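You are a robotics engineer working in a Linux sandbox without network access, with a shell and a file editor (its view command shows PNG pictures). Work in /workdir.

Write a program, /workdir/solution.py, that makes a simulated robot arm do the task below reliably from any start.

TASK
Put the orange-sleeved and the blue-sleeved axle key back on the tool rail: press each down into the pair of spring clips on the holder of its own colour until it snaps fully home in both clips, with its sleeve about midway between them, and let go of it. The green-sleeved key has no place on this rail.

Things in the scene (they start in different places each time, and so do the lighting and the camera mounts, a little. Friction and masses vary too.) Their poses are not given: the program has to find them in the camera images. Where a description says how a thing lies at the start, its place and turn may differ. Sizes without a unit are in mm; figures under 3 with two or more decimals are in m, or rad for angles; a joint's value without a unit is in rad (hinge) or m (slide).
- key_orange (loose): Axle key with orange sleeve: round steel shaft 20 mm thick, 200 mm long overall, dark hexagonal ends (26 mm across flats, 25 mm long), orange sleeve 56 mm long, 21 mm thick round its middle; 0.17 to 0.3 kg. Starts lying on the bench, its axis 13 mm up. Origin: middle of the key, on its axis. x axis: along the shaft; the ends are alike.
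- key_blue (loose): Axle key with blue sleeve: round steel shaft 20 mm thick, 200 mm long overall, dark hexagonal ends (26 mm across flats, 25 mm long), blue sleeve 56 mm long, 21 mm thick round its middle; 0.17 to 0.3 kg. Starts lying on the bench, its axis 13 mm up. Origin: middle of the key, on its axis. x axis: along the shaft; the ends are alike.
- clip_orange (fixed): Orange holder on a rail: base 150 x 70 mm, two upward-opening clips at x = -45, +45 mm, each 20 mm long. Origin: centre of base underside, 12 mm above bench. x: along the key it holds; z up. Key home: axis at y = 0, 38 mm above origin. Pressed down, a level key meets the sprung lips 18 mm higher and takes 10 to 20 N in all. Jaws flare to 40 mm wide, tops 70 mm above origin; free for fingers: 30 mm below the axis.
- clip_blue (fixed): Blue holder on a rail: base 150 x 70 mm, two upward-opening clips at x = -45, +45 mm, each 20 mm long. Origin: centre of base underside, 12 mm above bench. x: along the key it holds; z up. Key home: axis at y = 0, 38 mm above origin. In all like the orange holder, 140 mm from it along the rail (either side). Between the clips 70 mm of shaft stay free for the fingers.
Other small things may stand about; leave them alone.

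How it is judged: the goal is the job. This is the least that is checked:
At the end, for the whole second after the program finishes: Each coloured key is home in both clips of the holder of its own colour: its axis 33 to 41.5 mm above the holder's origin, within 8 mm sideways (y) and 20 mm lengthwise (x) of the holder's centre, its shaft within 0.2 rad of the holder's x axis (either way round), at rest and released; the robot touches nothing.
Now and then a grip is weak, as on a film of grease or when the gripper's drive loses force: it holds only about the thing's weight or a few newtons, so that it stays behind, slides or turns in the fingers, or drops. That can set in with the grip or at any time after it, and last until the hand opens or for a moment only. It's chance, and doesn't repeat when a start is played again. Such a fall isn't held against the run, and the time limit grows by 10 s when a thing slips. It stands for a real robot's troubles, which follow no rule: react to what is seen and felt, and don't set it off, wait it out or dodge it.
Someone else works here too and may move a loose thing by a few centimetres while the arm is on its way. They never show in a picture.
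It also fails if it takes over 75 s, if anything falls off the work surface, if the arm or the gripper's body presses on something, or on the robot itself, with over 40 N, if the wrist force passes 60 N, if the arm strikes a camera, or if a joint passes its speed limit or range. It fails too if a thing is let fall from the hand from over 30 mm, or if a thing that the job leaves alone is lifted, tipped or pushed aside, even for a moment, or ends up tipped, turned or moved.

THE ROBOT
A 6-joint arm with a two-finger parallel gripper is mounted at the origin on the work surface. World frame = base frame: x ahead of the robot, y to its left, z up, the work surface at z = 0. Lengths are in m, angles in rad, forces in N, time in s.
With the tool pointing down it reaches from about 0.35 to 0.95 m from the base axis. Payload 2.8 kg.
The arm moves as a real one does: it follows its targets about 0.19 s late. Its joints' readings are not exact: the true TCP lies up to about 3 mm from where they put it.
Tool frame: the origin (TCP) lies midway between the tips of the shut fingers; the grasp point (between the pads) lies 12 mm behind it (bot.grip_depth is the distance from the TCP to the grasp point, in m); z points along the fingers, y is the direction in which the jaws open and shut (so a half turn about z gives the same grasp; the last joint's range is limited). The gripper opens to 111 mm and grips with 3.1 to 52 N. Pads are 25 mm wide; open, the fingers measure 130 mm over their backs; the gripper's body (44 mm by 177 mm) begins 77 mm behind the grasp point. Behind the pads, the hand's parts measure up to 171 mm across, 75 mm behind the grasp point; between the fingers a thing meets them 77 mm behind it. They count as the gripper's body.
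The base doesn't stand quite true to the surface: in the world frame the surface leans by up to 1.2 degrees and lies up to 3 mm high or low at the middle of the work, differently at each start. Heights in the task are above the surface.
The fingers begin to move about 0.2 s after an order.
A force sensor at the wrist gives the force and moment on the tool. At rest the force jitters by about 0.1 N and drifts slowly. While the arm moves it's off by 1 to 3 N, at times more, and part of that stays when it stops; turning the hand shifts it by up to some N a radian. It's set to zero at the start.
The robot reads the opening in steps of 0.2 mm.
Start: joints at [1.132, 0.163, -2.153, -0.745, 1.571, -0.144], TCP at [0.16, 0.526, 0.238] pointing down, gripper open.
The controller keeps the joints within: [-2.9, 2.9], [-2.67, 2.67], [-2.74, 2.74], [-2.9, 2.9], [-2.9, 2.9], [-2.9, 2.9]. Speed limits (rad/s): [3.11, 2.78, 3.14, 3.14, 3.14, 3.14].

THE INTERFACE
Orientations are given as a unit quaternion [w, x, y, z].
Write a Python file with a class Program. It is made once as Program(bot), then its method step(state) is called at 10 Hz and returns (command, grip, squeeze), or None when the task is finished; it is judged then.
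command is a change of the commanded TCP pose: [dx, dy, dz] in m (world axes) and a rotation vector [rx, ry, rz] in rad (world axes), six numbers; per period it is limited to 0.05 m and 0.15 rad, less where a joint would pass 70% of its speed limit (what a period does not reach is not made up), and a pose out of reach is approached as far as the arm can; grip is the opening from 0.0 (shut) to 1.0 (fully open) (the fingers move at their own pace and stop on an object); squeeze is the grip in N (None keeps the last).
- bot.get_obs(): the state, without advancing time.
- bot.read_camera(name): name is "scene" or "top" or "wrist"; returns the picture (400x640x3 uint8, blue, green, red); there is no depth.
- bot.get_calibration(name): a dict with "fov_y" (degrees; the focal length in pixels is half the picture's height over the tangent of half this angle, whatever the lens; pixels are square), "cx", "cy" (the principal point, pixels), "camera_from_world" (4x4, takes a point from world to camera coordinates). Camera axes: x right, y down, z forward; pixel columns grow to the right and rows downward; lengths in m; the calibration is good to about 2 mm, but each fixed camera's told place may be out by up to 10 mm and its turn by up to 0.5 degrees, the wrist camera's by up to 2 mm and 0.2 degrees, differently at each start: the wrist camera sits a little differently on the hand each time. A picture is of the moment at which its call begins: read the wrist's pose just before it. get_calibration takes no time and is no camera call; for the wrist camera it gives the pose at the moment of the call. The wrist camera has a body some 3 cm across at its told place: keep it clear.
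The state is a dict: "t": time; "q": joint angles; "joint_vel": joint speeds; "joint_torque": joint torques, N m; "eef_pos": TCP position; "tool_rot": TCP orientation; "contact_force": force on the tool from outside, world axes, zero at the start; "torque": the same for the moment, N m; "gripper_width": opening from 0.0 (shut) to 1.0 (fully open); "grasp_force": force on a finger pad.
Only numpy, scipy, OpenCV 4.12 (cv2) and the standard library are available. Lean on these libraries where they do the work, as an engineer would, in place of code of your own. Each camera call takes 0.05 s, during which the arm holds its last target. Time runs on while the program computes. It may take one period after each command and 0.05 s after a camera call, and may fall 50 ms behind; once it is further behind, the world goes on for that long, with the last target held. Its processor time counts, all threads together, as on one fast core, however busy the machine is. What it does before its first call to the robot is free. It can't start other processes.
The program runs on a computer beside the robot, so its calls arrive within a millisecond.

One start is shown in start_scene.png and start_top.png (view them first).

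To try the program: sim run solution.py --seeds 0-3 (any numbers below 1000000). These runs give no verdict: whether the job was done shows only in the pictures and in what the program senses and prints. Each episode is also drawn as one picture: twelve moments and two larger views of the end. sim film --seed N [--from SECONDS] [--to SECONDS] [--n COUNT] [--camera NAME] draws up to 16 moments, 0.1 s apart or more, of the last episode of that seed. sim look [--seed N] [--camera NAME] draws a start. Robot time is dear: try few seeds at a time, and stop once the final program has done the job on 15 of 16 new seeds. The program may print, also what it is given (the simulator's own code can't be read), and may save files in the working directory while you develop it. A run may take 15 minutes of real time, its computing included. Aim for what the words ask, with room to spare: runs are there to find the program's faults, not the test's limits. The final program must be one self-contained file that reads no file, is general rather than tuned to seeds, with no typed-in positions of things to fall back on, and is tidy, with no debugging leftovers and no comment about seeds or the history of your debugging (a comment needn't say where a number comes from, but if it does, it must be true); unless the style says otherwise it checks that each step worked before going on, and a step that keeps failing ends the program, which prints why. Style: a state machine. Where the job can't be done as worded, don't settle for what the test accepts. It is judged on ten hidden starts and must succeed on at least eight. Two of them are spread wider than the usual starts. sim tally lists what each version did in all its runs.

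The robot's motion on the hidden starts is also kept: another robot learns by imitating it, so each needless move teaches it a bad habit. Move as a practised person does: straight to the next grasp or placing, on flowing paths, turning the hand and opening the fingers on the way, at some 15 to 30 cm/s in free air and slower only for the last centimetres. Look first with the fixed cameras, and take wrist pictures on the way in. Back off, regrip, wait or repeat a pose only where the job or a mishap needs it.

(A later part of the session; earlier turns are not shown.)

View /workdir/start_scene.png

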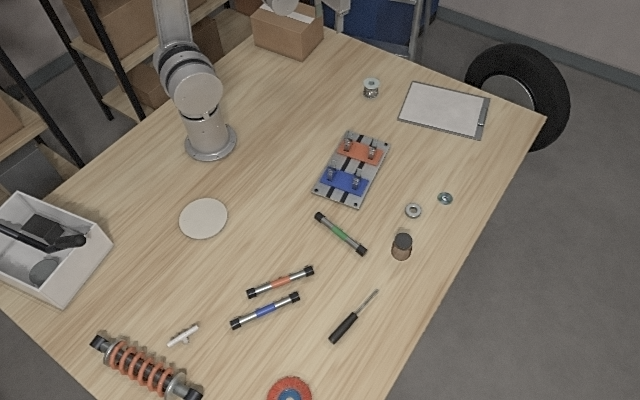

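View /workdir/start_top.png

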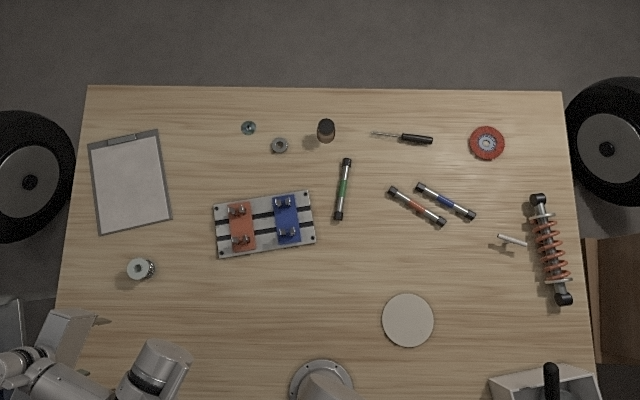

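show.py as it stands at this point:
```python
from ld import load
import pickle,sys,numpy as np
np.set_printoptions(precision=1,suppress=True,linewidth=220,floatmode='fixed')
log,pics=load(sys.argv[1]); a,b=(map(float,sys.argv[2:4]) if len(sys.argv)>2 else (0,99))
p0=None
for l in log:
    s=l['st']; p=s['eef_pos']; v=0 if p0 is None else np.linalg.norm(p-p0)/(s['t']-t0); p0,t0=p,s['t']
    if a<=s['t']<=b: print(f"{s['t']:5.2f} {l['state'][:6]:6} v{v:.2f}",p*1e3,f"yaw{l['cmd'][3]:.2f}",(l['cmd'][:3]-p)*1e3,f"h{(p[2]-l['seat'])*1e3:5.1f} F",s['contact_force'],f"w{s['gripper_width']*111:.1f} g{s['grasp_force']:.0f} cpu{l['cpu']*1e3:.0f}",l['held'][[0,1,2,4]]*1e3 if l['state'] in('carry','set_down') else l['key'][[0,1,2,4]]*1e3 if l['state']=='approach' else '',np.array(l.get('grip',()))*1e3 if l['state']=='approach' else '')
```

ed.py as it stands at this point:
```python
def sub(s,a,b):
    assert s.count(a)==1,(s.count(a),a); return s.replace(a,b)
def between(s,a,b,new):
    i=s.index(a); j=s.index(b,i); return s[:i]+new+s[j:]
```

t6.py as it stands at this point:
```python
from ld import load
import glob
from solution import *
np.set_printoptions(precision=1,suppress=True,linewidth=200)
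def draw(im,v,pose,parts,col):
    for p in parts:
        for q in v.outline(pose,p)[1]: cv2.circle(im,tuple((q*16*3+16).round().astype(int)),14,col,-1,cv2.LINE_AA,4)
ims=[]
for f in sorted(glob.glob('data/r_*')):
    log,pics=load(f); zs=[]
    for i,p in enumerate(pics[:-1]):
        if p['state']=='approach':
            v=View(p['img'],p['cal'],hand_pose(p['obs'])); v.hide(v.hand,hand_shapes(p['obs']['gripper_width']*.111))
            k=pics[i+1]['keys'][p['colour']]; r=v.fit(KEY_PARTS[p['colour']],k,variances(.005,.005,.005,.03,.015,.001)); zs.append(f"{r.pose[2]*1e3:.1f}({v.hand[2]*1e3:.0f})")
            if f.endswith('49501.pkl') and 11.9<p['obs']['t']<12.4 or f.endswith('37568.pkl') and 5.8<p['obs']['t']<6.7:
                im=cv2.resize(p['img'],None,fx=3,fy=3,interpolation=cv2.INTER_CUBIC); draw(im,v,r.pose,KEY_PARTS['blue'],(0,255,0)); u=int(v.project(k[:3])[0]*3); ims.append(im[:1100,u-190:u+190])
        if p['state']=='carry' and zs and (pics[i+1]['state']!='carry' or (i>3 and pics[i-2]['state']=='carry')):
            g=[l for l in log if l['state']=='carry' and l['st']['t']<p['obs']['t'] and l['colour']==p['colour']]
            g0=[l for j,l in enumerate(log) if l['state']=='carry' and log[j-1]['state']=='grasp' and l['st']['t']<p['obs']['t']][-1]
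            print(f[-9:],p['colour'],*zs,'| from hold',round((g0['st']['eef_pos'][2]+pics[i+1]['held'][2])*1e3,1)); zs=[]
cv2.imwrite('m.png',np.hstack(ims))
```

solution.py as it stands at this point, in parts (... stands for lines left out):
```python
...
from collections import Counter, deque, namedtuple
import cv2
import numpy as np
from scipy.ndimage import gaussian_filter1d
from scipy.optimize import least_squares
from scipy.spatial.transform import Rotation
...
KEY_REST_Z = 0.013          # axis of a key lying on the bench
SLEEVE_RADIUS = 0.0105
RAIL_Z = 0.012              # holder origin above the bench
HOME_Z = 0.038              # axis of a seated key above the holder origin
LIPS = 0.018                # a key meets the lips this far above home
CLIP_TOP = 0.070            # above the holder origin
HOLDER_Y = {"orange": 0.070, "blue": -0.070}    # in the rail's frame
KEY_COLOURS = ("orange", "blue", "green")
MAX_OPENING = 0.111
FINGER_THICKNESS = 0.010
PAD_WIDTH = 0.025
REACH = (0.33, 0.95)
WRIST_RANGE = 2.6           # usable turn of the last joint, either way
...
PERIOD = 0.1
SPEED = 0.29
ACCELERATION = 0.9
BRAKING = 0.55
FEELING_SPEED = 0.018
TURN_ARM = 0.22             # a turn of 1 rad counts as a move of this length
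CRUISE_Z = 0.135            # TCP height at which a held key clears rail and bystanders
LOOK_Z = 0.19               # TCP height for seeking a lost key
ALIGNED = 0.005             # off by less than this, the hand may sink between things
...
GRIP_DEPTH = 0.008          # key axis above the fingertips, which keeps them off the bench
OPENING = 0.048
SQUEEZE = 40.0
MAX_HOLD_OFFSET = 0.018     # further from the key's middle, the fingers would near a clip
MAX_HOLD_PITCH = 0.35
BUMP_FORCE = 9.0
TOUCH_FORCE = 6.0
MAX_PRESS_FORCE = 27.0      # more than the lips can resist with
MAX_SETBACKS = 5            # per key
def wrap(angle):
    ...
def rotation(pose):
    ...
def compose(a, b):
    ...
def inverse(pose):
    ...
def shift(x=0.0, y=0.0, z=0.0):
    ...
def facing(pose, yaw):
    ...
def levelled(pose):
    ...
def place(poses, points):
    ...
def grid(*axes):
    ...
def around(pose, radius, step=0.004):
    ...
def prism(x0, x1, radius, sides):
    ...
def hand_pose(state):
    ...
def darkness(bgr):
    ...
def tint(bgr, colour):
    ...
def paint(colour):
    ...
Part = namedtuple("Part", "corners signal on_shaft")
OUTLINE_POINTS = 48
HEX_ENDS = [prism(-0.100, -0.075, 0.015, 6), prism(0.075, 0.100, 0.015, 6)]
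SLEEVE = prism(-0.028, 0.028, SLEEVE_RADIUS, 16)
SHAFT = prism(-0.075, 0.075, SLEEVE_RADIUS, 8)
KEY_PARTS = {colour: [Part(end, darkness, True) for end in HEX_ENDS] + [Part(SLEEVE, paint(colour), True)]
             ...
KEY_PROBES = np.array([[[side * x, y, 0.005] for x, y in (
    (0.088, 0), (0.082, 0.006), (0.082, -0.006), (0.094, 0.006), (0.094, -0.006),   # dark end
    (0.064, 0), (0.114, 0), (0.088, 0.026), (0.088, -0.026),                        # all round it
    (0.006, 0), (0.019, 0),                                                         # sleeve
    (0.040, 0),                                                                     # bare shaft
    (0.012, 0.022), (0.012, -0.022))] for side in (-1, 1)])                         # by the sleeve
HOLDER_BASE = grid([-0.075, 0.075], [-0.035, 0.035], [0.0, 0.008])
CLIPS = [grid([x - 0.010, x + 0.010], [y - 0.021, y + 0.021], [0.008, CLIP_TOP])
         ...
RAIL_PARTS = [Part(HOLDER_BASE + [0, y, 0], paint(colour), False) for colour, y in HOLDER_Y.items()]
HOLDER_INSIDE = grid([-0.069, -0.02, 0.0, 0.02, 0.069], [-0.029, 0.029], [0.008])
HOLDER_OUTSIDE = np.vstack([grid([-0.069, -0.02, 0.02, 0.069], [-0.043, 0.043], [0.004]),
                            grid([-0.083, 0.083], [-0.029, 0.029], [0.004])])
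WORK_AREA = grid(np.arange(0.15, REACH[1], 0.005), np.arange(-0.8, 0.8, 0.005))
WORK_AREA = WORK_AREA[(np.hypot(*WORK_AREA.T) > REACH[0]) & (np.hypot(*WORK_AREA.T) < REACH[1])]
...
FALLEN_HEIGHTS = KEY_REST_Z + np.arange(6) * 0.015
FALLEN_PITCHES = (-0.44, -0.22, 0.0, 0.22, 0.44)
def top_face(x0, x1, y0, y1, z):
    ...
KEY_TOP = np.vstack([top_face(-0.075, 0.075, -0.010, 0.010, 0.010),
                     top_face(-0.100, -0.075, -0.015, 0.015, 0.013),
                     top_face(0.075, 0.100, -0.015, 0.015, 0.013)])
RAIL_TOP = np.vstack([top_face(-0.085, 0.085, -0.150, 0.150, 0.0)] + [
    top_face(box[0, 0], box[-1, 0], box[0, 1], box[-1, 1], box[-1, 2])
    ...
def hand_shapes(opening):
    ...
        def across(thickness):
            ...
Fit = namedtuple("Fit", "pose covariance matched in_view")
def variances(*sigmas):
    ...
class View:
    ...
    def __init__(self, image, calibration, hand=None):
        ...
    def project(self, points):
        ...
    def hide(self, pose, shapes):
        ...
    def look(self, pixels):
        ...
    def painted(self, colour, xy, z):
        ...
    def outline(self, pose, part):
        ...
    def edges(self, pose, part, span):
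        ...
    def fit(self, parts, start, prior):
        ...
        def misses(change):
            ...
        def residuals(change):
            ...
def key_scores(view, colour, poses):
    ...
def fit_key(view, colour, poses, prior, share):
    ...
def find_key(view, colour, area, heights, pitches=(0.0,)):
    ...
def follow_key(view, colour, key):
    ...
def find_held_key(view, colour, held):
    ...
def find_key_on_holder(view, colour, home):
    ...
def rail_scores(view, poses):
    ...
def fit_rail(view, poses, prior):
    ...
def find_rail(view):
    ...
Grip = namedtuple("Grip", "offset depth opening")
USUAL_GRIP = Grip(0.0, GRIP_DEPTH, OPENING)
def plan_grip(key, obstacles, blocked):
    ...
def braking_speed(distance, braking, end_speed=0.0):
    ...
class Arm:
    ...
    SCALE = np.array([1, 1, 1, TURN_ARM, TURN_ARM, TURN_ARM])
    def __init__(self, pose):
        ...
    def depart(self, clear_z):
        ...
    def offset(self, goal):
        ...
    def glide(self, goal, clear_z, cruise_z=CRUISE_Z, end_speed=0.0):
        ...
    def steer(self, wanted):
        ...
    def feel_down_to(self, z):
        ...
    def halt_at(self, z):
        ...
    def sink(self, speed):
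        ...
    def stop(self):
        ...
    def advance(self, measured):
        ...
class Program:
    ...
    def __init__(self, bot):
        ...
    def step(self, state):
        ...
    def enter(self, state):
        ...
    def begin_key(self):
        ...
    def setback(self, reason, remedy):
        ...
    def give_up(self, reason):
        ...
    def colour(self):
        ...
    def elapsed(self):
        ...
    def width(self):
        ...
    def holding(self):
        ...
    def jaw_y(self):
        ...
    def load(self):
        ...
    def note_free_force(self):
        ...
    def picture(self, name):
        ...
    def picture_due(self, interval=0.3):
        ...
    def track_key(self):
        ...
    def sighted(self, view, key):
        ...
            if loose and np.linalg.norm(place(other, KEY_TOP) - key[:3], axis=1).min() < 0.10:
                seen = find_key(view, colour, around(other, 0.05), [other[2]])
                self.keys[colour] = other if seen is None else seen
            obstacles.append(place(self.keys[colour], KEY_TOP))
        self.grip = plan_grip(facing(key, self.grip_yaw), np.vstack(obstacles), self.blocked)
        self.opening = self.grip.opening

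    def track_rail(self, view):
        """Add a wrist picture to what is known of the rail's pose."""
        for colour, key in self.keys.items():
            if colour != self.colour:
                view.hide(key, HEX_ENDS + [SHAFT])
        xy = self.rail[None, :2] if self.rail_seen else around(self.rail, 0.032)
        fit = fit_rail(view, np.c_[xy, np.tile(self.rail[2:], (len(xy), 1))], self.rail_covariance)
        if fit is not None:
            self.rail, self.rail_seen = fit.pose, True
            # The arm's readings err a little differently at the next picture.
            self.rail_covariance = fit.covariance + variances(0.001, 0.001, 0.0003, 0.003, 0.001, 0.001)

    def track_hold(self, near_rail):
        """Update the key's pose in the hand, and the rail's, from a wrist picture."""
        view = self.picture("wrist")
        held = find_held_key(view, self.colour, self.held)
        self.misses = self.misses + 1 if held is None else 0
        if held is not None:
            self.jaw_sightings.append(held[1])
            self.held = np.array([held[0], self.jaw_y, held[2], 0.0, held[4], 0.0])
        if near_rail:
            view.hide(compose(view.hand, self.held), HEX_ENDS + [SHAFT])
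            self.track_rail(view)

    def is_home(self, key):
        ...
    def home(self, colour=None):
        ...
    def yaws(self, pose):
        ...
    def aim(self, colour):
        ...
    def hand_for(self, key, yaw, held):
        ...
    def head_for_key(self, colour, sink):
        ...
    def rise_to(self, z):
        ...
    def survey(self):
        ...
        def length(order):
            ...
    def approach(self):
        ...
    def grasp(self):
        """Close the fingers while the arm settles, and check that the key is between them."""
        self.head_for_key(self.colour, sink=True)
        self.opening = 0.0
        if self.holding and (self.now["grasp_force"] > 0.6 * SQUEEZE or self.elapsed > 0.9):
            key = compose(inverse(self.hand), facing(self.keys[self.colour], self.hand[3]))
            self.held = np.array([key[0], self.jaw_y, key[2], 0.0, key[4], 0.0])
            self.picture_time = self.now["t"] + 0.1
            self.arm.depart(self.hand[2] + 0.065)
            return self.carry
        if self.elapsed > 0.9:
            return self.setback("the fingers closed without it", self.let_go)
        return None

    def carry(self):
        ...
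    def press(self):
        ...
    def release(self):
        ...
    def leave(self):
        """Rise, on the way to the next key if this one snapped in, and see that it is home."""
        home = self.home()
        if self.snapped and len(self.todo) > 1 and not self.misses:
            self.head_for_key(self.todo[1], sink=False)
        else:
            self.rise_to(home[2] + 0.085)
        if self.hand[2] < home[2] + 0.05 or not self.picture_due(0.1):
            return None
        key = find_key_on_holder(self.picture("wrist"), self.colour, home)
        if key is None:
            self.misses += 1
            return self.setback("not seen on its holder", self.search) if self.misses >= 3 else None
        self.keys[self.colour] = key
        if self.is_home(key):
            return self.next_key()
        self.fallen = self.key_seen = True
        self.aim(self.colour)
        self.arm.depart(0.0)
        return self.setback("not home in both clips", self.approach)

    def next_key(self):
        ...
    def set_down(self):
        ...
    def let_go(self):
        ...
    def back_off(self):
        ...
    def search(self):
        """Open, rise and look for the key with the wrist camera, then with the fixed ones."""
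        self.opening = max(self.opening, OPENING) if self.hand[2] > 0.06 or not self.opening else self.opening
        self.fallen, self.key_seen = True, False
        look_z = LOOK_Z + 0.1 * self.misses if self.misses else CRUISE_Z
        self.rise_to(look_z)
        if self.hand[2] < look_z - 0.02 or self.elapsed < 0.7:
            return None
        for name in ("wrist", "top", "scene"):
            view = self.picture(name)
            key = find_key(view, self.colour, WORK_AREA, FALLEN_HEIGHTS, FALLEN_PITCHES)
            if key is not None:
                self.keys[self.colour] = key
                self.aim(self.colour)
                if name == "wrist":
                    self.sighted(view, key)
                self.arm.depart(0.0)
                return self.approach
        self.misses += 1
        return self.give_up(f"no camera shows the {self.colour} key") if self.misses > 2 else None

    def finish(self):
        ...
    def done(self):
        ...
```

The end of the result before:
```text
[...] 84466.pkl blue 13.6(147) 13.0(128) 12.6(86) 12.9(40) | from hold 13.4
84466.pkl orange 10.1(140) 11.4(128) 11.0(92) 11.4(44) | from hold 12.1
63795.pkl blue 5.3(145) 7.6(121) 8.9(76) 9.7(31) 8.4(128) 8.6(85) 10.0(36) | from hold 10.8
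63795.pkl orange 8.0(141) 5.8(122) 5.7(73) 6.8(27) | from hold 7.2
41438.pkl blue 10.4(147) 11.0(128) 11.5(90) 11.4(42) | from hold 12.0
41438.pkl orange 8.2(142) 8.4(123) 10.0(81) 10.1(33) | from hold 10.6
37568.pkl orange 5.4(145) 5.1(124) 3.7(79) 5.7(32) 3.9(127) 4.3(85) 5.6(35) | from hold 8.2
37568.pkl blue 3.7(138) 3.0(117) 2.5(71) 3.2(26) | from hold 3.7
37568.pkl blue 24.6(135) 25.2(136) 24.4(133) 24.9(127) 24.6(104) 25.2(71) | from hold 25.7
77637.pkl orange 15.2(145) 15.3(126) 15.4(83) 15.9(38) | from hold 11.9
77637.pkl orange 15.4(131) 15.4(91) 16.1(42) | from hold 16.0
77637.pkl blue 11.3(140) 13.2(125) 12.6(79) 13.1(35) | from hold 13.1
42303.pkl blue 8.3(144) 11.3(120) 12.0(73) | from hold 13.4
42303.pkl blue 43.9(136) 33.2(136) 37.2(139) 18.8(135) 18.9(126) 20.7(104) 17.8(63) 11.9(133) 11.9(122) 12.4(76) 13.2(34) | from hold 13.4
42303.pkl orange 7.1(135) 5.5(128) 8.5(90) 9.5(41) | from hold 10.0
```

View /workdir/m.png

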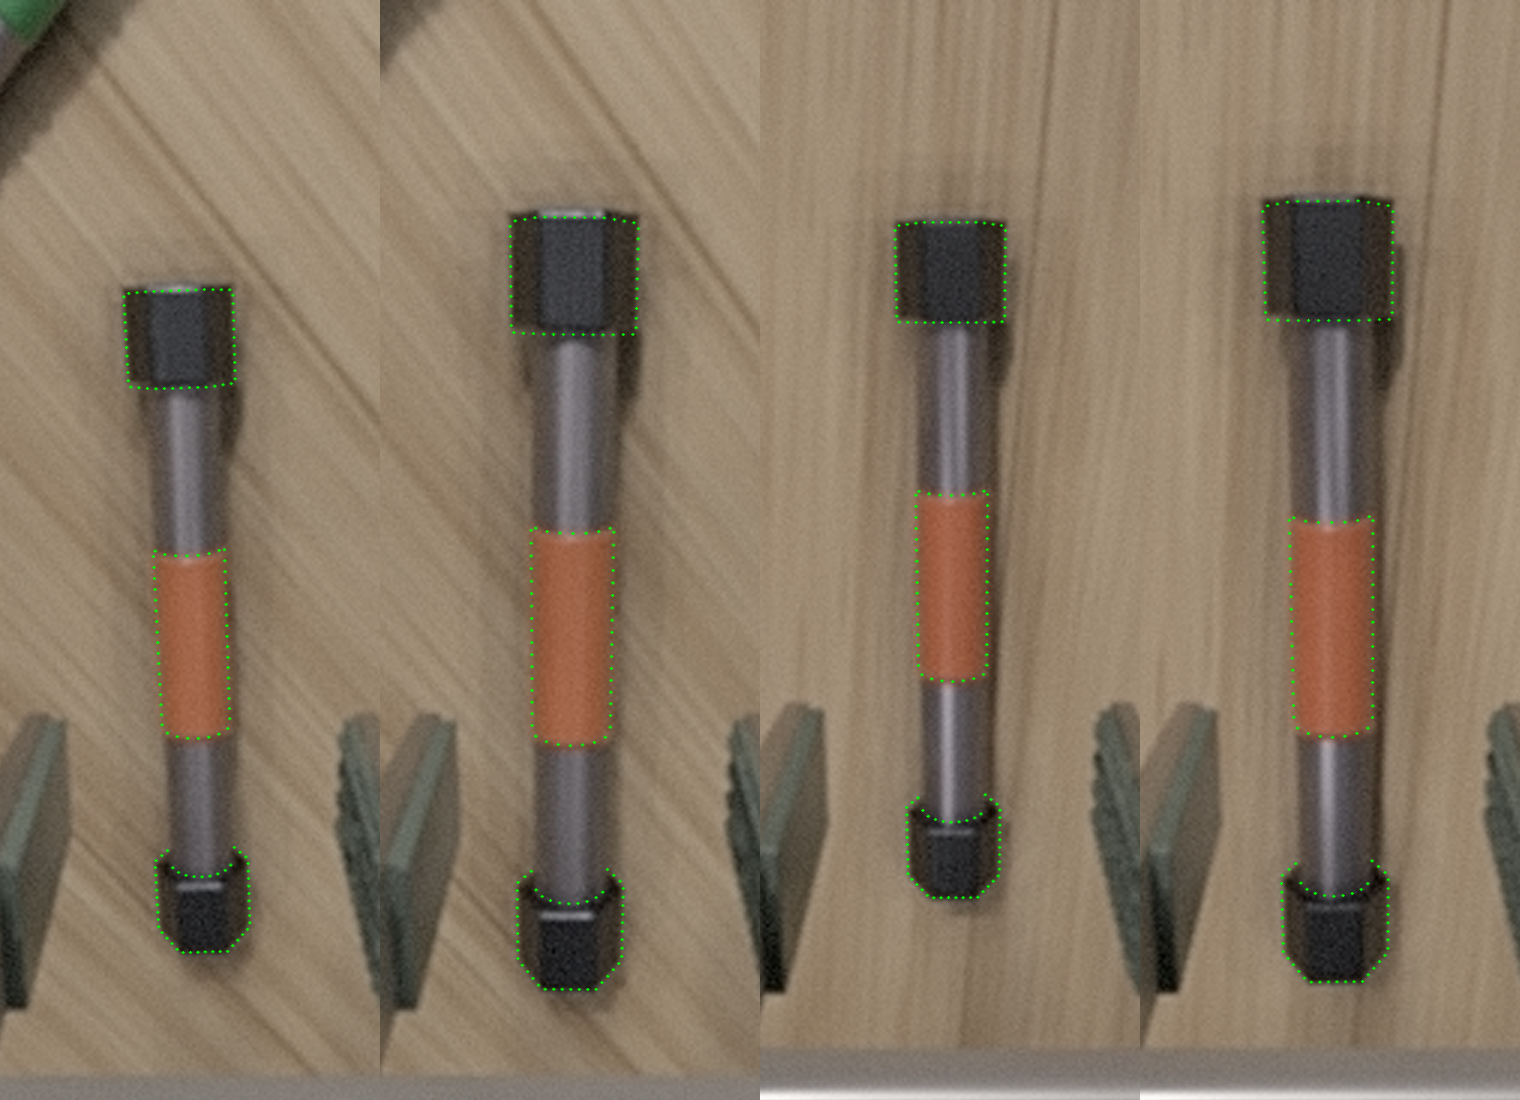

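```bash
cd /workdir; python3 show.py data/r_1799218535836937568.pkl 4.3 6.3;python3 show.py data/r_1799218270707263795.pkl 4.2 5.4
python3 - <<'E'
from ed import *
s=open('solution.py').read()
s=sub(s,'''        self.head_for_key(self.colour, sink=True)
        self.opening = 0.0
''','''        if not self.holding and self.load[2] > TOUCH_FORCE:     # the fingertips have met the bench
            self.keys[self.colour] = self.keys[self.colour] + shift(z=0.0015)
        self.head_for_key(self.colour, sink=True)
        self.opening = 0.0
''')
s=sub(s,'''        key = find_key_on_holder(self.picture("wrist"), self.colour, home)
''','''        view = self.picture("wrist")
        key = find_key_on_holder(view, self.colour, home)
''')
s=sub(s,'''        self.keys[self.colour] = key
        if self.is_home(key):''','''        self.keys[self.colour] = key
        self.track_rail(view, key)
        if self.is_home(key):''')
s=sub(s,'''    def track_rail(self, view):
        """Add a wrist picture to what is known of the rail's pose."""
        for colour, key in self.keys.items():
            if colour != self.colour:
                view.hide(key, HEX_ENDS + [SHAFT])
''','''    def track_rail(self, view, key):
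        """Add a wrist picture, in which the current key is at pose key, to what is known of the rail."""
        for pose in {**self.keys, self.colour: key}.values():
            view.hide(pose, HEX_ENDS + [SHAFT])
''')
s=sub(s,'''            view.hide(compose(view.hand, self.held), HEX_ENDS + [SHAFT])
            self.track_rail(view)
''','''            self.track_rail(view, compose(view.hand, self.held))
''')
s=sub(s,'''                self.keys[self.colour] = key
                self.aim(self.colour)
''','''                self.keys[self.colour] = np.r_[key[:4], 0.0, 0.0]
                self.aim(self.colour)
''')
open('solution.py','w').write(s)
E
cat solution.py devtail.py > dev.py; sim run dev.py --seeds 8-13
```

```text
 4.32 grasp  v0.02 [ 534.5 -125.2   -3.0] yaw1.64 [ 0.4 -0.6 -1.1] h -3.0 F [-0.2 -0.4 -0.1] w48.0 g0 cpu0  
 4.42 grasp  v0.01 [ 535.1 -125.3   -3.0] yaw1.64 [-0.1 -0.5 -1.1] h -3.0 F [0.5 0.0 0.5] w48.0 g0 cpu0  
 4.52 grasp  v0.00 [ 535.4 -125.5   -2.7] yaw1.64 [-0.4 -0.2 -1.4] h -2.7 F [ 0.1 -0.1  0.5] w40.5 g0 cpu0  
 4.62 grasp  v0.00 [ 535.6 -125.4   -2.6] yaw1.64 [-0.6 -0.3 -1.5] h -2.6 F [ 0.3 -0.1  0.4] w28.7 g0 cpu0  
 4.72 carry  v0.00 [ 535.7 -125.4   -2.7] yaw1.64 [-0.7 -0.3  7.6] h -2.7 F [-1.9  0.7  8.0] w19.2 g40 cpu0 [-0.3  0.0  6.6  0.0] 
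 4.82 carry  v0.00 [ 535.8 -125.4   -2.7] yaw1.64 [-0.8 -0.3 25.6] h -2.7 F [-2.6  1.2  8.7] w19.2 g40 cpu1 [-0.3  0.0  6.6  0.0] 
 4.92 carry  v0.01 [ 535.6 -125.4   -1.8] yaw1.64 [-0.6 -0.4 46.7] h -1.8 F [-0.5  0.2 -2.8] w19.7 g13 cpu0 [-0.3  0.0  6.6  0.0] 
 5.02 carry  v0.09 [ 536.5 -125.7    7.5] yaw1.64 [-1.5 -0.0 59.4] h  7.5 F [-0.4  1.1 -2.7] w19.9 g4 cpu0 [-0.3  0.0  6.6  0.0] 
 5.12 search v0.19 [ 538.2 -126.4   26.6] yaw1.64 [-3.2  0.6 62.3] h 26.6 F [ 1.1  1.3 -0.1] w4.4 g0 cpu0  
 5.22 search v0.23 [ 539.6 -126.9   49.3] yaw1.64 [-4.6  1.2 59.5] h 49.3 F [ 0.9 -1.0  0.8] w0.4 g0 cpu0  
 5.32 search v0.23 [ 540.2 -127.2   72.0] yaw1.64 [-5.2  1.5 51.3] h 72.0 F [0.8 0.3 0.1] w0.4 g0 cpu0  
 5.42 search v0.21 [ 539.1 -126.8   92.7] yaw1.64 [-4.1  1.0 39.5] h 92.7 F [ 1.3 -0.1 -0.1] w8.0 g0 cpu0  
 5.52 search v0.17 [ 536.9 -125.9  109.8] yaw1.64 [-1.9  0.1 25.2] h109.8 F [-1.0  0.3 -0.1] w19.9 g0 cpu0  
 5.62 search v0.13 [ 536.5 -125.8  123.1] yaw1.64 [-1.6 -0.0 11.9] h123.1 F [ 0.7 -0.3 -0.4] w32.1 g0 cpu0  
 5.72 search v0.08 [ 536.4 -125.7  130.8] yaw1.64 [-1.4 -0.1  4.2] h130.8 F [0.4 0.5 0.9] w44.0 g0 cpu0  
 5.82 approa v0.03 [ 535.6 -125.4  133.2] yaw1.64 [ 0.7 -0.6 -7.1] h133.2 F [-0.1 -0.8  0.9] w47.5 g0 cpu95 [ 537.1 -126.1    3.1   16.6] []
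 5.97 approa v0.00 [ 535.0 -125.2  133.4] yaw1.64 [  2.1  -1.0 -20.7] h133.4 F [-0.1 -0.3  0.0] w48.0 g0 cpu0 [ 537.1 -126.1    3.1   16.6] []
 6.07 approa v0.01 [ 535.4 -125.3  132.7] yaw1.64 [  1.7  -0.8 -31.0] h132.7 F [ 0.3 -0.8  0.5] w48.0 g0 cpu0 [ 537.1 -126.1    3.1   16.6] []
 6.17 approa v0.07 [ 538.7 -126.6  127.0] yaw1.64 [ -1.7   0.8 -42.3] h127.0 F [ 0.6 -0.0  1.1] w48.0 g0 cpu47 [ 537.0 -125.9    4.0    8.4] []
 4.25 grasp  v0.01 [565.5 -39.3   2.1] yaw2.04 [ 0.2 -0.2 -1.1] h  2.1 F [-0.0 -0.0  0.1] w48.0 g0 cpu0  
 4.35 grasp  v0.00 [566.0 -39.4   2.3] yaw2.04 [-0.3 -0.1 -1.3] h  2.3 F [ 0.0 -0.0  0.2] w40.5 g0 cpu1  
 4.45 grasp  v0.00 [566.2 -39.5   2.3] yaw2.04 [-0.5 -0.1 -1.4] h  2.3 F [0.4 0.1 0.5] w28.7 g0 cpu0  
 4.55 carry  v0.00 [566.1 -39.5   2.2] yaw2.04 [-0.4 -0.0  7.8] h  2.2 F [-1.3 -0.5  6.4] w19.2 g40 cpu0 [0.2 0.0 6.8 0.0] 
 4.65 carry  v0.00 [566.2 -39.5   2.2] yaw2.04 [-0.5 -0.1 25.8] h  2.2 F [-1.0  0.0  4.0] w19.2 g40 cpu0 [0.2 0.0 6.8 0.0] 
 4.75 carry  v0.01 [566.1 -39.3   3.2] yaw2.04 [-0.3 -0.2 46.8] h  3.2 F [ 0.3  0.3 -2.3] w19.7 g15 cpu1 [0.2 0.0 6.8 0.0] 
 4.85 carry  v0.10 [567.1 -39.5  12.9] yaw2.04 [-1.4 -0.0 59.1] h 12.9 F [-1.4  0.1  3.1] w18.3 g12 cpu1 [0.2 0.0 6.8 0.0] 
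 4.95 search v0.20 [569.3 -40.0  32.5] yaw2.04 [-3.6  0.4 61.4] h 32.5 F [-0.1 -0.2 -1.4] w2.7 g0 cpu0  
 5.05 search v0.23 [570.6 -40.2  55.0] yaw2.04 [-4.9  0.7 57.6] h 55.0 F [-1.3  0.2 -1.0] w0.4 g0 cpu0  
 5.15 search v0.23 [571.0 -40.3  77.5] yaw2.04 [-5.3  0.8 48.3] h 77.5 F [-0.9 -1.3 -0.7] w0.4 g0 cpu0  
 5.25 search v0.20 [569.5 -40.0  97.6] yaw2.04 [-3.8  0.5 35.9] h 97.6 F [1.2 0.7 0.5] w8.0 g0 cpu0  
 5.35 search v0.16 [567.3 -39.6 113.6] yaw2.04 [-1.6  0.0 21.4] h113.6 F [-0.2  0.4 -0.6] w19.9 g0 cpu0  
seed 8: ran (19.66 s, 0.11 s of it while the program computed)
  peaks (forces smoothed over 0.04 s; joint_speed as a share of its limit): {'wrist_N': 28.23, 'joint_speed': 0.36}; upsets: ['key_orange was moved 16 mm at 2.3 s']
  printed:
    data/r_1799218869040902018.pkl
       seat h=0.4 peak=19 held=[ 0.6  1.5  7.6 35.1] F=[-7. -0.  8.]
       home error [  0.2   0.6  -0.4  -0.1 -20.5] snapped True
    8.8 s, orange key: home
       seat h=-0.7 peak=18 held=[-0.2  1.3  7.2 36.6] F=[-8. -1. 18.]
       home error [ -0.9   0.   -1.   -0.3 -18.3] snapped True
    18.0 s, blue key: home
    survey@0.0 approach@0.0 grasp@3.7 carry@4.2 press@6.6 release@7.8 leave@8.2 approach@8.8 grasp@11.6 carry@12.1 press@15.6 release@17.0 leave@17.4 finish@18.0 done@18.4
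seed 9: ran (21.62 s, 0.32 s of it while the program computed)
  peaks (forces smoothed over 0.04 s; joint_speed as a share of its limit): {'wrist_N': 21.46, 'joint_speed': 0.25}; upsets: ['key_orange was moved 22 mm at 3.4 s']
  printed:
    data/r_1799218868932173848.pkl
       key jump 36 mm t=3.6 z=0.147 seen=False
       seat h=-0.2 peak=17 held=[-0.7 -0.1  8.  29.1] F=[-5. -4.  9.]
       home error [  0.1  -0.1  -0.8   1.8 -10.3] snapped True
    10.2 s, orange key: home
       seat h=0.9 peak=17 held=[ 0.3 -0.1  7.9 32.3] F=[-7. -1. 15.]
       home error [-1.9 -0.3  0.3  1.2 -8.9] snapped True
    20.0 s, blue key: home
    survey@0.0 approach@0.0 grasp@5.1 carry@5.6 press@8.0 release@9.2 leave@9.6 approach@10.2 grasp@13.3 carry@13.8 press@17.6 release@19.0 leave@19.4 finish@20.0 done@20.3
seed 10: ran (20.97 s, 0.28 s of it while the program computed)
  peaks (forces smoothed over 0.04 s; joint_speed as a share of its limit): {'wrist_N': 22.13, 'joint_speed': 0.22}
  printed:
    data/r_1799218868932070728.pkl
       seat h=-0.7 peak=16 held=[-0.2  2.4  7.6 39.2] F=[-6. -7. 12.]
       home error [ 0.4 -0.4 -1.7  2.3 12.1] snapped True
    10.3 s, blue key: home
       seat h=0.4 peak=17 held=[-0.3  2.1  7.  43.5] F=[-5. -1.  7.]
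       home error [ 0.7  0.4 -0.5 -0.1 13.4] snapped True
    19.3 s, orange key: home
    survey@0.0 approach@0.0 grasp@5.0 carry@5.5 press@7.8 release@9.3 leave@9.7 approach@10.3 grasp@13.0 carry@13.5 press@17.0 release@18.3 leave@18.7 finish@19.3 done@19.7
seed 11: ran (23.13 s, 0.13 s of it while the program computed)
  peaks (forces smoothed over 0.04 s; joint_speed as a share of its limit): {'wrist_N': 23.44, 'joint_speed': 0.4}
  printed:
    data/r_1799218868741163738.pkl
       seat h=0.8 peak=13 held=[ 0.4  0.  10.6  1.9] F=[-8. -7. 11.]
       home error [-0.4  0.7  0.8  1.2  5.3] snapped True
    12.5 s, orange key: home
       seat h=2.1 peak=16 held=[-1.1  0.1 10.9 16.2] F=[ 0. -1.  0.]
       home error [ 0.7  0.3 -0.  -4.1  4.4] snapped False
    21.5 s, blue key: home
    survey@0.0 approach@0.0 grasp@6.6 carry@7.1 press@10.5 release@11.5 leave@11.9 approach@12.5 grasp@15.4 carry@15.9 press@19.4 release@20.5 leave@20.9 finish@21.5 done@21.8
seed 12: ran (19.84 s, 0.19 s of it while the program computed)
  peaks (forces smoothed over 0.04 s; joint_speed as a share of its limit): {'wrist_N': 30.62, 'joint_speed': 0.39}
  printed:
    data/r_1799218911076665787.pkl
       miss t=3.2 z=0.145 d=0.079
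       seat h=-0.6 peak=20 held=[ 0.   0.8  8.  46.7] F=[-11.  -3.  20.]
       home error [ 0.2  0.6 -1.7  1.  10.1] snapped True
    10.6 s, blue key: home
       seat h=-1.0 peak=20 held=[-0.1  0.7  8.4 20.2] F=[-8. -3. 10.]
       home error [ 0.9  1.  -2.   3.9  9.3] snapped True
    18.2 s, orange key: home
    survey@0.0 approach@0.0 grasp@4.6 carry@5.1 press@8.2 release@9.6 leave@10.0 approach@10.6 grasp@12.6 carry@13.1 press@15.8 release@17.2 leave@17.6 finish@18.2 done@18.5
seed 13: ran (20.98 s, 0.13 s of it while the program computed)
  peaks (forces smoothed over 0.04 s; joint_speed as a share of its limit): {'wrist_N': 41.87, 'joint_speed': 0.4}; upsets: ['key_orange was moved 32 mm at 2.1 s']
  printed:
    data/r_1799218917171634758.pkl
       seat h=0.9 peak=18 held=[ 1.3 -0.4 13.5 18.7] F=[-8. -2. 13.]
       home error [0.6 0.7 0.2 2.2 8.5] snapped True
    11.6 s, blue key: home
       key jump 47 mm t=12.2 z=0.135 seen=False
       seat h=0.3 peak=19 held=[-0.3 -0.4  9.1 31.9] F=[-10.  -1.  14.]
       home error [ 0.9  0.9 -0.5  0.3  7.7] snapped True
    19.3 s, orange key: home
    survey@0.0 approach@0.0 grasp@5.7 carry@6.2 press@9.4 release@10.6 leave@11.0 approach@11.6 grasp@13.8 carry@14.3 press@17.0 release@18.3 leave@18.7 finish@19.3 done@19.7
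seed 8 drawn, picture: /workdir/pics/film_29_8.png
seed 9 drawn, picture: /workdir/pics/film_29_9.png
seed 10 drawn, picture: /workdir/pics/film_29_10.png
seed 11 drawn, picture: /workdir/pics/film_29_11.png
seed 12 drawn, picture: /workdir/pics/film_29_12.png
seed 13 drawn, picture: /workdir/pics/film_29_13.png
6 run
```

```bash
cd /workdir; python3 show.py data/r_1799218917171634758.pkl 3.8 6.6; echo; python3 show.py data/r_1799218868741163738.pkl 3.2 7.1;python3 show.py data/r_1799218868741163738.pkl 19.4 20.8; sed -i "s/f.endswith('49501.pkl') and 11.9<p\['obs'\]\['t'\]<12.4 or f.endswith('37568.pkl') and 5.8<p\['obs'\]\['t'\]<6.7/f.endswith('34758.pkl') and 4.1<p['obs']['t']<5.5 or f.endswith('63738.pkl') and 14.2<p['obs']['t']<14.9/" t6.py; python3 t6.py | tail -12
```

View /workdir/m.png

```text
 3.83 approa v0.11 [ 424.0 -167.2   36.2] yaw1.33 [ -4.2  -3.1 -31.4] h 36.2 F [-0.7  0.5 -0.4] w48.0 g0 cpu31 [ 419.8 -170.3    9.1   30.8] [ 0.0  8.0 48.0]
 3.98 approa v0.10 [ 423.2 -166.7   21.9] yaw1.33 [ -3.4  -3.6 -20.3] h 21.9 F [ 0.5 -0.6  1.1] w48.0 g0 cpu0 [ 419.8 -170.3    9.1   30.8] [ 0.0  8.0 48.0]
 4.08 approa v0.05 [ 424.2 -167.6   16.7] yaw1.33 [ -4.3  -2.7 -15.6] h 16.7 F [-0.0 -0.3 -0.4] w48.0 g0 cpu0 [ 419.8 -170.3    9.1   30.8] [ 0.0  8.0 48.0]
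 4.18 approa v0.05 [ 424.7 -168.0   12.0] yaw1.33 [ -4.9  -2.3 -10.9] h 12.0 F [ 0.5  0.7 -0.6] w48.0 g0 cpu1 [ 419.8 -170.3    9.1   30.8] [ 0.0  8.0 48.0]
 4.28 approa v0.04 [ 424.3 -167.8    8.4] yaw1.33 [-4.5 -2.4 -7.3] h  8.4 F [ 0.1 -0.2 -0.0] w48.0 g0 cpu0 [ 419.8 -170.3    9.1   30.8] [ 0.0  8.0 48.0]
 4.38 approa v0.01 [ 424.5 -168.0    7.3] yaw1.33 [-4.6 -2.3 -6.2] h  7.3 F [ 0.4 -0.2  0.1] w48.0 g0 cpu0 [ 419.8 -170.3    9.1   30.8] [ 0.0  8.0 48.0]
 4.48 approa v0.01 [ 424.9 -168.3    7.5] yaw1.33 [-5.1 -2.0 -6.4] h  7.5 F [ 0.4 -0.3  0.3] w48.0 g0 cpu0 [ 419.8 -170.3    9.1   30.8] [ 0.0  8.0 48.0]
 4.58 approa v0.00 [ 425.1 -168.4    7.5] yaw1.33 [-5.2 -1.9 -6.4] h  7.5 F [0.3 0.0 0.5] w48.0 g0 cpu0 [ 419.8 -170.3    9.1   30.8] [ 0.0  8.0 48.0]
 4.68 approa v0.00 [ 425.0 -168.3    7.2] yaw1.33 [0.0 0.0 0.0] h  7.2 F [0.1 0.4 0.1] w48.0 g0 cpu0 [ 419.8 -170.3    9.1   30.8] [ 0.0  8.0 48.0]
 4.78 approa v0.00 [ 424.8 -168.3    7.0] yaw1.33 [ 0.1 -0.0  9.3] h  7.0 F [0.1 0.3 0.1] w48.0 g0 cpu0 [ 419.8 -170.3    9.1   30.8] [ 0.0  8.0 48.0]
 4.88 approa v0.00 [ 424.8 -168.3    6.8] yaw1.33 [-0.4 -0.3 24.7] h  6.8 F [ 0.3  0.3 -0.0] w48.0 g0 cpu0 [ 419.8 -170.3    9.1   30.8] [ 0.0  8.0 48.0]
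 4.98 approa v0.02 [ 424.9 -168.3    8.4] yaw1.33 [-2.4 -0.9 29.6] h  8.4 F [-0.4 -0.3 -0.6] w48.0 g0 cpu0 [ 419.8 -170.3    9.1   30.8] [ 0.0  8.0 48.0]
 5.08 approa v0.09 [ 426.4 -169.3   17.5] yaw1.33 [-6.2 -0.9 18.0] h 17.5 F [ 0.4 -1.2 -0.7] w48.0 g0 cpu0 [ 419.8 -170.3    9.1   30.8] [ 0.0  8.0 48.0]
 5.18 approa v0.14 [ 428.3 -170.5   30.8] yaw1.33 [-8.7  0.4 -6.7] h 30.8 F [1.5 1.4 1.8] w48.0 g0 cpu41 [ 419.8 -170.0    9.1   30.9] [ 0.0  8.0 48.0]
 5.33 approa v0.04 [ 425.1 -171.0   36.7] yaw1.33 [ -5.3   1.0 -22.1] h 36.7 F [-0.2 -0.2  0.6] w48.0 g0 cpu0 [ 419.8 -170.0    9.1   30.9] [ 0.0  8.0 48.0]
 5.43 approa v0.05 [ 422.6 -170.8   32.2] yaw1.33 [ -2.8   0.8 -24.6] h 32.2 F [-0.8  0.6  0.7] w48.0 g0 cpu0 [ 419.8 -170.0    9.1   30.9] [ 0.0  8.0 48.0]
 5.53 approa v0.10 [ 420.1 -169.8   22.4] yaw1.33 [ -0.4  -0.2 -19.4] h 22.4 F [ 0.1 -0.1  1.5] w48.0 g0 cpu0 [ 419.8 -170.0    9.1   30.9] [ 0.0  8.0 48.0]
 5.63 approa v0.12 [ 416.4 -167.5   11.2] yaw1.33 [  3.4  -2.4 -10.0] h 11.2 F [-1.0  1.2 -0.6] w48.0 g0 cpu0 [ 419.8 -170.0    9.1   30.9] [ 0.0  8.0 48.0]
 5.73 grasp  v0.07 [ 415.5 -167.0    4.2] yaw1.33 [ 4.3 -3.0 -3.1] h  4.2 F [ 0.5 -0.1 -0.7] w48.0 g0 cpu0  
 5.83 grasp  v0.04 [ 417.0 -168.0    1.2] yaw1.33 [ 2.7 -2.0 -0.1] h  1.2 F [0.1 0.9 0.3] w48.0 g0 cpu2  
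 5.93 grasp  v0.01 [ 417.9 -168.6    0.6] yaw1.33 [ 1.9 -1.4  2.1] h  0.6 F [-14.4  10.4  21.3] w48.2 g10 cpu0  
 6.03 grasp  v0.01 [ 417.3 -169.2    0.5] yaw1.33 [ 2.5 -0.8  3.7] h  0.5 F [-29.6  12.8  32.8] w40.7 g16 cpu0  
 6.13 grasp  v0.00 [ 417.4 -169.5    0.6] yaw1.33 [ 2.4 -0.5  3.6] h  0.6 F [-14.7   4.1  16.7] w29.0 g8 cpu2  
 6.23 carry  v0.00 [ 417.4 -169.4    0.5] yaw1.33 [ 2.4 -0.6 12.6] h  0.5 F [-12.5   3.3  13.9] w19.5 g40 cpu0 [-0.0  0.0 11.6 26.8] 
 6.33 carry  v0.01 [ 417.8 -169.6    1.1] yaw1.33 [ 2.0 -0.4 30.0] h  1.1 F [-0.8  0.9 -2.7] w19.2 g40 cpu0 [-0.0  0.0 11.6 26.8] 
 6.43 carry  v0.03 [ 418.4 -170.0    4.5] yaw1.33 [ 1.4 -0.0 48.6] h  4.5 F [ 0.3  0.4 -2.8] w19.2 g40 cpu0 [-0.0  0.0 11.6 26.8] 
 6.53 carry  v0.12 [ 420.3 -171.1   15.9] yaw1.33 [-0.6  1.2 59.3] h 15.9 F [ 2.9  0.2 -2.6] w19.2 g40 cpu0 [-0.0  0.0 11.6 26.8] 

 3.28 approa v0.25 [ 389.9 -122.3  160.7] yaw-0.80 [ 15.7 -73.5 -22.8] h160.7 F [-0.4  0.4 -0.8] w48.0 g0 cpu0 [ 429.0 -264.2   13.0   -0.0] [ 0.0  8.0 48.0]
 3.38 approa v0.25 [ 398.0 -145.6  157.5] yaw-0.87 [ 15.3 -72.7 -23.9] h157.5 F [-0.9  1.1 -1.1] w48.0 g0 cpu0 [ 429.0 -264.2   13.0   -0.0] [ 0.0  8.0 48.0]
 3.48 approa v0.25 [ 406.0 -169.0  154.3] yaw-0.93 [ 14.9 -68.1 -29.8] h154.3 F [1.0 1.0 1.9] w48.0 g0 cpu55 [ 433.8 -268.6    4.4    7.3] [ 0.0  8.0 48.0]
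 3.63 approa v0.22 [ 416.2 -199.8  148.5] yaw-0.97 [ 10.7 -51.8 -34.9] h148.5 F [0.6 1.7 0.6] w48.0 g0 cpu0 [ 433.8 -268.6    4.4    7.3] [ 0.0  8.0 48.0]
 3.73 approa v0.18 [ 422.5 -216.2  144.4] yaw-1.00 [  8.5 -45.6 -44.2] h144.4 F [-1.2  1.6  1.0] w48.0 g0 cpu1 [ 433.8 -268.6    4.4    7.3] [ 0.0  8.0 48.0]
 3.83 approa v0.19 [ 429.2 -232.1  137.0] yaw-1.02 [  5.6 -33.9 -52.2] h137.0 F [ 1.4  0.4 -0.5] w48.0 g0 cpu29 [ 435.2 -266.4    6.8    7.2] [ 0.0  8.0 48.0]
 3.98 approa v0.17 [ 435.1 -248.7  119.4] yaw-1.02 [  0.1 -17.8 -51.6] h119.4 F [0.4 0.7 0.4] w48.0 g0 cpu0 [ 435.2 -266.4    6.8    7.2] [ 0.0  8.0 48.0]
 4.08 approa v0.12 [ 438.7 -255.0  109.4] yaw-1.02 [ -3.5 -11.5 -58.6] h109.4 F [ 0.6 -1.8  0.4] w48.0 g0 cpu0 [ 435.2 -266.4    6.8    7.2] [ 0.0  8.0 48.0]
 4.18 approa v0.14 [ 441.4 -258.5   96.3] yaw-1.01 [ -5.9  -6.2 -60.3] h 96.3 F [-1.5  0.4 -1.2] w48.0 g0 cpu33 [ 435.6 -264.7    7.6    8.3] [ 0.0  8.0 48.0]
 4.33 approa v0.16 [ 441.5 -259.1   72.3] yaw-1.01 [ -5.9  -5.6 -48.6] h 72.3 F [ 0.2 -1.0 -1.8] w48.0 g0 cpu0 [ 435.6 -264.7    7.6    8.3] [ 0.0  8.0 48.0]
 4.43 approa v0.11 [ 442.0 -259.5   60.8] yaw-1.01 [ -6.5  -5.2 -46.9] h 60.8 F [ 0.7  1.1 -0.0] w48.0 g0 cpu0 [ 435.6 -264.7    7.6    8.3] [ 0.0  8.0 48.0]
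 4.53 approa v0.12 [ 442.0 -259.4   49.0] yaw-1.01 [ -6.3  -4.9 -42.4] h 49.0 F [-0.4  0.6  0.5] w48.0 g0 cpu44 [ 435.6 -264.3    7.6    8.4] [ 0.0  8.0 48.0]
 4.68 approa v0.11 [ 441.3 -258.9   32.6] yaw-1.01 [ -5.7  -5.4 -30.8] h 32.6 F [-0.2  0.3 -0.7] w48.0 g0 cpu0 [ 435.6 -264.3    7.6    8.4] [ 0.0  8.0 48.0]
 4.78 approa v0.06 [ 442.7 -260.0   26.4] yaw-1.01 [ -7.1  -4.2 -26.8] h 26.4 F [-0.1  0.6  0.0] w48.0 g0 cpu0 [ 435.6 -264.3    7.6    8.4] [ 0.0  8.0 48.0]
 4.88 approa v0.06 [ 443.6 -260.5   20.5] yaw-1.01 [ -8.0  -3.8 -20.8] h 20.5 F [0.4 0.0 0.5] w48.0 g0 cpu0 [ 435.6 -264.3    7.6    8.4] [ 0.0  8.0 48.0]
 4.98 approa v0.05 [ 443.6 -260.5   15.4] yaw-1.01 [ -7.9  -3.8 -15.8] h 15.4 F [ 0.0 -0.9 -0.0] w48.0 g0 cpu0 [ 435.6 -264.3    7.6    8.4] [ 0.0  8.0 48.0]
 5.08 approa v0.02 [ 443.6 -260.4   13.1] yaw-1.01 [ -7.9  -3.8 -13.5] h 13.1 F [-0.6 -0.3  0.2] w48.0 g0 cpu0 [ 435.6 -264.3    7.6    8.4] [ 0.0  8.0 48.0]
 5.18 approa v0.01 [ 444.1 -260.7   13.1] yaw-1.01 [ -8.5  -3.6 -13.4] h 13.1 F [-0.2  0.4  0.3] w48.0 g0 cpu0 [ 435.6 -264.3    7.6    8.4] [ 0.0  8.0 48.0]
 5.28 approa v0.01 [ 444.5 -261.0   13.4] yaw-1.01 [ -8.9  -3.3 -13.8] h 13.4 F [0.1 0.0 0.4] w48.0 g0 cpu1 [ 435.6 -264.3    7.6    8.4] [ 0.0  8.0 48.0]
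 5.38 approa v0.00 [ 444.6 -261.1   13.5] yaw-1.01 [0.0 0.0 0.0] h 13.5 F [-0.1  0.0  0.4] w48.0 g0 cpu0 [ 435.6 -264.3    7.6    8.4] [ 0.0  8.0 48.0]
 5.48 approa v0.00 [ 444.6 -261.0   13.3] yaw-1.01 [-0.1 -0.1  9.2] h 13.3 F [0.1 0.3 0.0] w48.0 g0 cpu1 [ 435.6 -264.3    7.6    8.4] [ 0.0  8.0 48.0]
 5.58 approa v0.01 [ 444.7 -260.4   12.9] yaw-1.01 [-3.9 -2.0 25.2] h 12.9 F [-0.1 -0.1  0.5] w48.0 g0 cpu0 [ 435.6 -264.3    7.6    8.4] [ 0.0  8.0 48.0]
 5.68 approa v0.01 [ 444.9 -260.2   14.2] yaw-1.01 [-9.0 -4.0 30.8] h 14.2 F [-0.4 -0.4 -1.4] w48.0 g0 cpu0 [ 435.6 -264.3    7.6    8.4] [ 0.0  8.0 48.0]
 5.78 approa v0.09 [ 445.5 -260.7   23.6] yaw-1.01 [-12.6  -4.6  19.5] h 23.6 F [-1.0 -1.5 -1.0] w48.0 g0 cpu0 [ 435.6 -264.3    7.6    8.4] [ 0.0  8.0 48.0]
 5.88 approa v0.14 [ 445.5 -261.4   37.3] yaw-1.01 [-11.8  -3.6  -4.1] h 37.3 F [ 1.2 -0.8  0.6] w48.0 g0 cpu40 [ 435.4 -264.5    7.7    8.3] [ 0.0  8.0 48.0]
 6.03 approa v0.06 [ 439.5 -263.3   43.8] yaw-1.01 [ -4.1  -1.2 -22.5] h 43.8 F [ 0.0 -0.8 -0.4] w48.0 g0 cpu0 [ 435.4 -264.5    7.7    8.3] [ 0.0  8.0 48.0]
 6.13 approa v0.05 [ 436.6 -263.7   40.1] yaw-1.01 [ -1.2  -0.8 -27.9] h 40.1 F [ 0.3 -0.2  1.0] w48.0 g0 cpu1 [ 435.4 -264.5    7.7    8.3] [ 0.0  8.0 48.0]
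 6.23 approa v0.10 [ 435.3 -262.9   30.6] yaw-1.01 [  0.2  -1.0 -25.2] h 30.6 F [ 0.3 -0.8 -0.1] w48.0 g0 cpu39 [ 435.6 -263.9    7.7    7.9] [ 0.0  8.0 48.0]
 6.38 approa v0.13 [ 431.3 -259.5   12.0] yaw-1.01 [  4.3  -4.4 -10.9] h 12.0 F [-0.8 -0.1 -1.3] w48.0 g0 cpu2 [ 435.6 -263.9    7.7    7.9] [ 0.0  8.0 48.0]
 6.48 approa v0.05 [ 432.9 -260.9    7.1] yaw-1.01 [ 2.7 -3.0 -7.4] h  7.1 F [-0.9  0.8 -0.6] w48.0 g0 cpu1 [ 435.6 -263.9    7.7    7.9] [ 0.0  8.0 48.0]
 6.58 grasp  v0.04 [ 434.4 -262.1    3.4] yaw-1.01 [ 1.2 -1.8 -3.7] h  3.4 F [-0.4  0.5  0.4] w48.0 g0 cpu2  
 6.68 grasp  v0.03 [ 434.7 -262.4    0.3] yaw-1.01 [ 0.9 -1.4 -0.6] h  0.3 F [-0.2  0.4 -0.1] w48.0 g0 cpu1  
 6.78 grasp  v0.01 [ 435.0 -262.7   -1.0] yaw-1.01 [ 0.6 -1.2  0.7] h -1.0 F [-0.2  0.3 -0.4] w48.0 g0 cpu1  
 6.88 grasp  v0.01 [ 435.4 -263.0   -0.8] yaw-1.01 [ 0.2 -0.8  0.6] h -0.8 F [-0.1  0.1  0.4] w40.5 g0 cpu0  
 6.98 grasp  v0.00 [ 435.7 -263.3   -0.6] yaw-1.01 [-0.1 -0.6  0.3] h -0.6 F [ 0.4  0.3 -0.1] w28.7 g0 cpu0  
 7.08 carry  v0.00 [ 435.7 -263.3   -0.6] yaw-1.01 [-0.2 -0.6  9.3] h -0.6 F [-0.6  0.4 -0.0] w19.2 g40 cpu1 [  0.3   0.0   8.3 -19.0] 
19.43 press  v0.08 [517.0 374.2  69.3] yaw-0.19 [ -1.5  -0.4 -14.7] h 37.1 F [-0.1  0.5 -2.7] w19.2 g40 cpu60  
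19.58 press  v0.06 [516.4 374.7  59.6] yaw-0.19 [-1.0 -1.0 -8.2] h 27.4 F [-0.6 -0.4 -2.2] w19.2 g40 cpu0  
19.68 press  v0.03 [516.5 375.1  56.5] yaw-0.19 [-1.1 -1.3 -8.3] h 24.3 F [-0.1 -0.4 -1.7] w19.2 g40 cpu0  
19.78 press  v0.02 [516.7 375.4  54.1] yaw-0.19 [-1.2 -1.6 -9.1] h 21.9 F [ 0.3 -0.5 -1.7] w19.2 g40 cpu0  
19.88 press  v0.03 [516.6 375.2  51.0] yaw-0.19 [-1.2 -1.5 -9.2] h 18.7 F [-1.7 -7.1  1.8] w19.7 g17 cpu0  
19.98 press  v0.03 [516.5 375.1  47.5] yaw-0.19 [-1.1 -1.3 -8.9] h 15.3 F [-1.9 -7.7  6.4] w19.2 g40 cpu0  
20.08 press  v0.03 [516.6 375.1  44.6] yaw-0.19 [-1.2 -1.3 -7.4] h 12.4 F [ -2.8 -11.4   9.9] w19.2 g40 cpu0  
20.18 press  v0.02 [517.2 375.6  42.6] yaw-0.19 [-1.8 -1.9 -6.8] h 10.3 F [-0.6 -3.3 14.5] w19.2 g40 cpu0  
20.28 press  v0.03 [516.5 375.2  39.4] yaw-0.19 [-1.1 -1.4 -5.0] h  7.1 F [-0.2 -2.3  7.7] w19.2 g40 cpu0  
20.38 press  v0.03 [515.8 374.9  36.7] yaw-0.19 [-0.4 -1.1 -3.7] h  4.5 F [ 0.4 -2.5  2.9] w19.2 g40 cpu0  
20.48 releas v0.02 [515.2 374.6  34.4] yaw-0.19 [ 0.2 -0.8  0.0] h  2.1 F [ 0.1 -0.6 -1.3] w19.2 g40 cpu2  
20.58 releas v0.02 [514.7 374.3  32.3] yaw-0.19 [ 0.8 -0.5  2.1] h  0.0 F [ 0.5 -0.6 -4.9] w19.2 g40 cpu0  
20.68 releas v0.01 [514.4 374.1  31.5] yaw-0.19 [ 1.0 -0.3  2.9] h -0.8 F [ 0.5  0.1 -6.6] w19.2 g40 cpu0  
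20.78 releas v0.01 [514.8 374.5  31.9] yaw-0.19 [ 0.7 -0.8  2.4] h -0.3 F [-0.2  0.0  0.7] w27.0 g0 cpu0  
63738.pkl orange 4.6(154) 7.1(137) 7.7(96) 8.4(49) 11.1(37) 8.9(31) | from hold 10.1
63738.pkl blue 11.1(136) 7.5(123) 7.3(85) 8.6(37) | from hold 10.1
70728.pkl blue 7.4(145) 10.2(121) 9.7(76) 10.1(32) | from hold 10.5
70728.pkl orange 8.8(140) 8.4(119) 8.5(75) 8.7(30) | from hold 8.9
73848.pkl orange 10.6(147) 10.4(130) 9.9(89) 10.0(41) | from hold 11.5
73848.pkl blue 13.1(140) 13.3(120) 14.1(75) | from hold 15.4
02018.pkl orange 11.0(144) 10.5(118) 10.4(69) | from hold 11.8
02018.pkl blue 14.0(139) 13.5(123) 11.6(79) 12.7(34) | from hold 13.4
65787.pkl blue 16.6(145) 15.9(127) 15.8(88) 16.6(41) | from hold 17.6
65787.pkl orange 12.7(134) 12.4(119) 13.0(74) | from hold 14.3
34758.pkl blue 8.8(148) 6.5(126) 9.0(82) 10.6(36) 10.9(31) | from hold 14.1
34758.pkl orange 10.4(135) 11.3(132) 12.0(108) 13.0(58) | from hold 13.3
```

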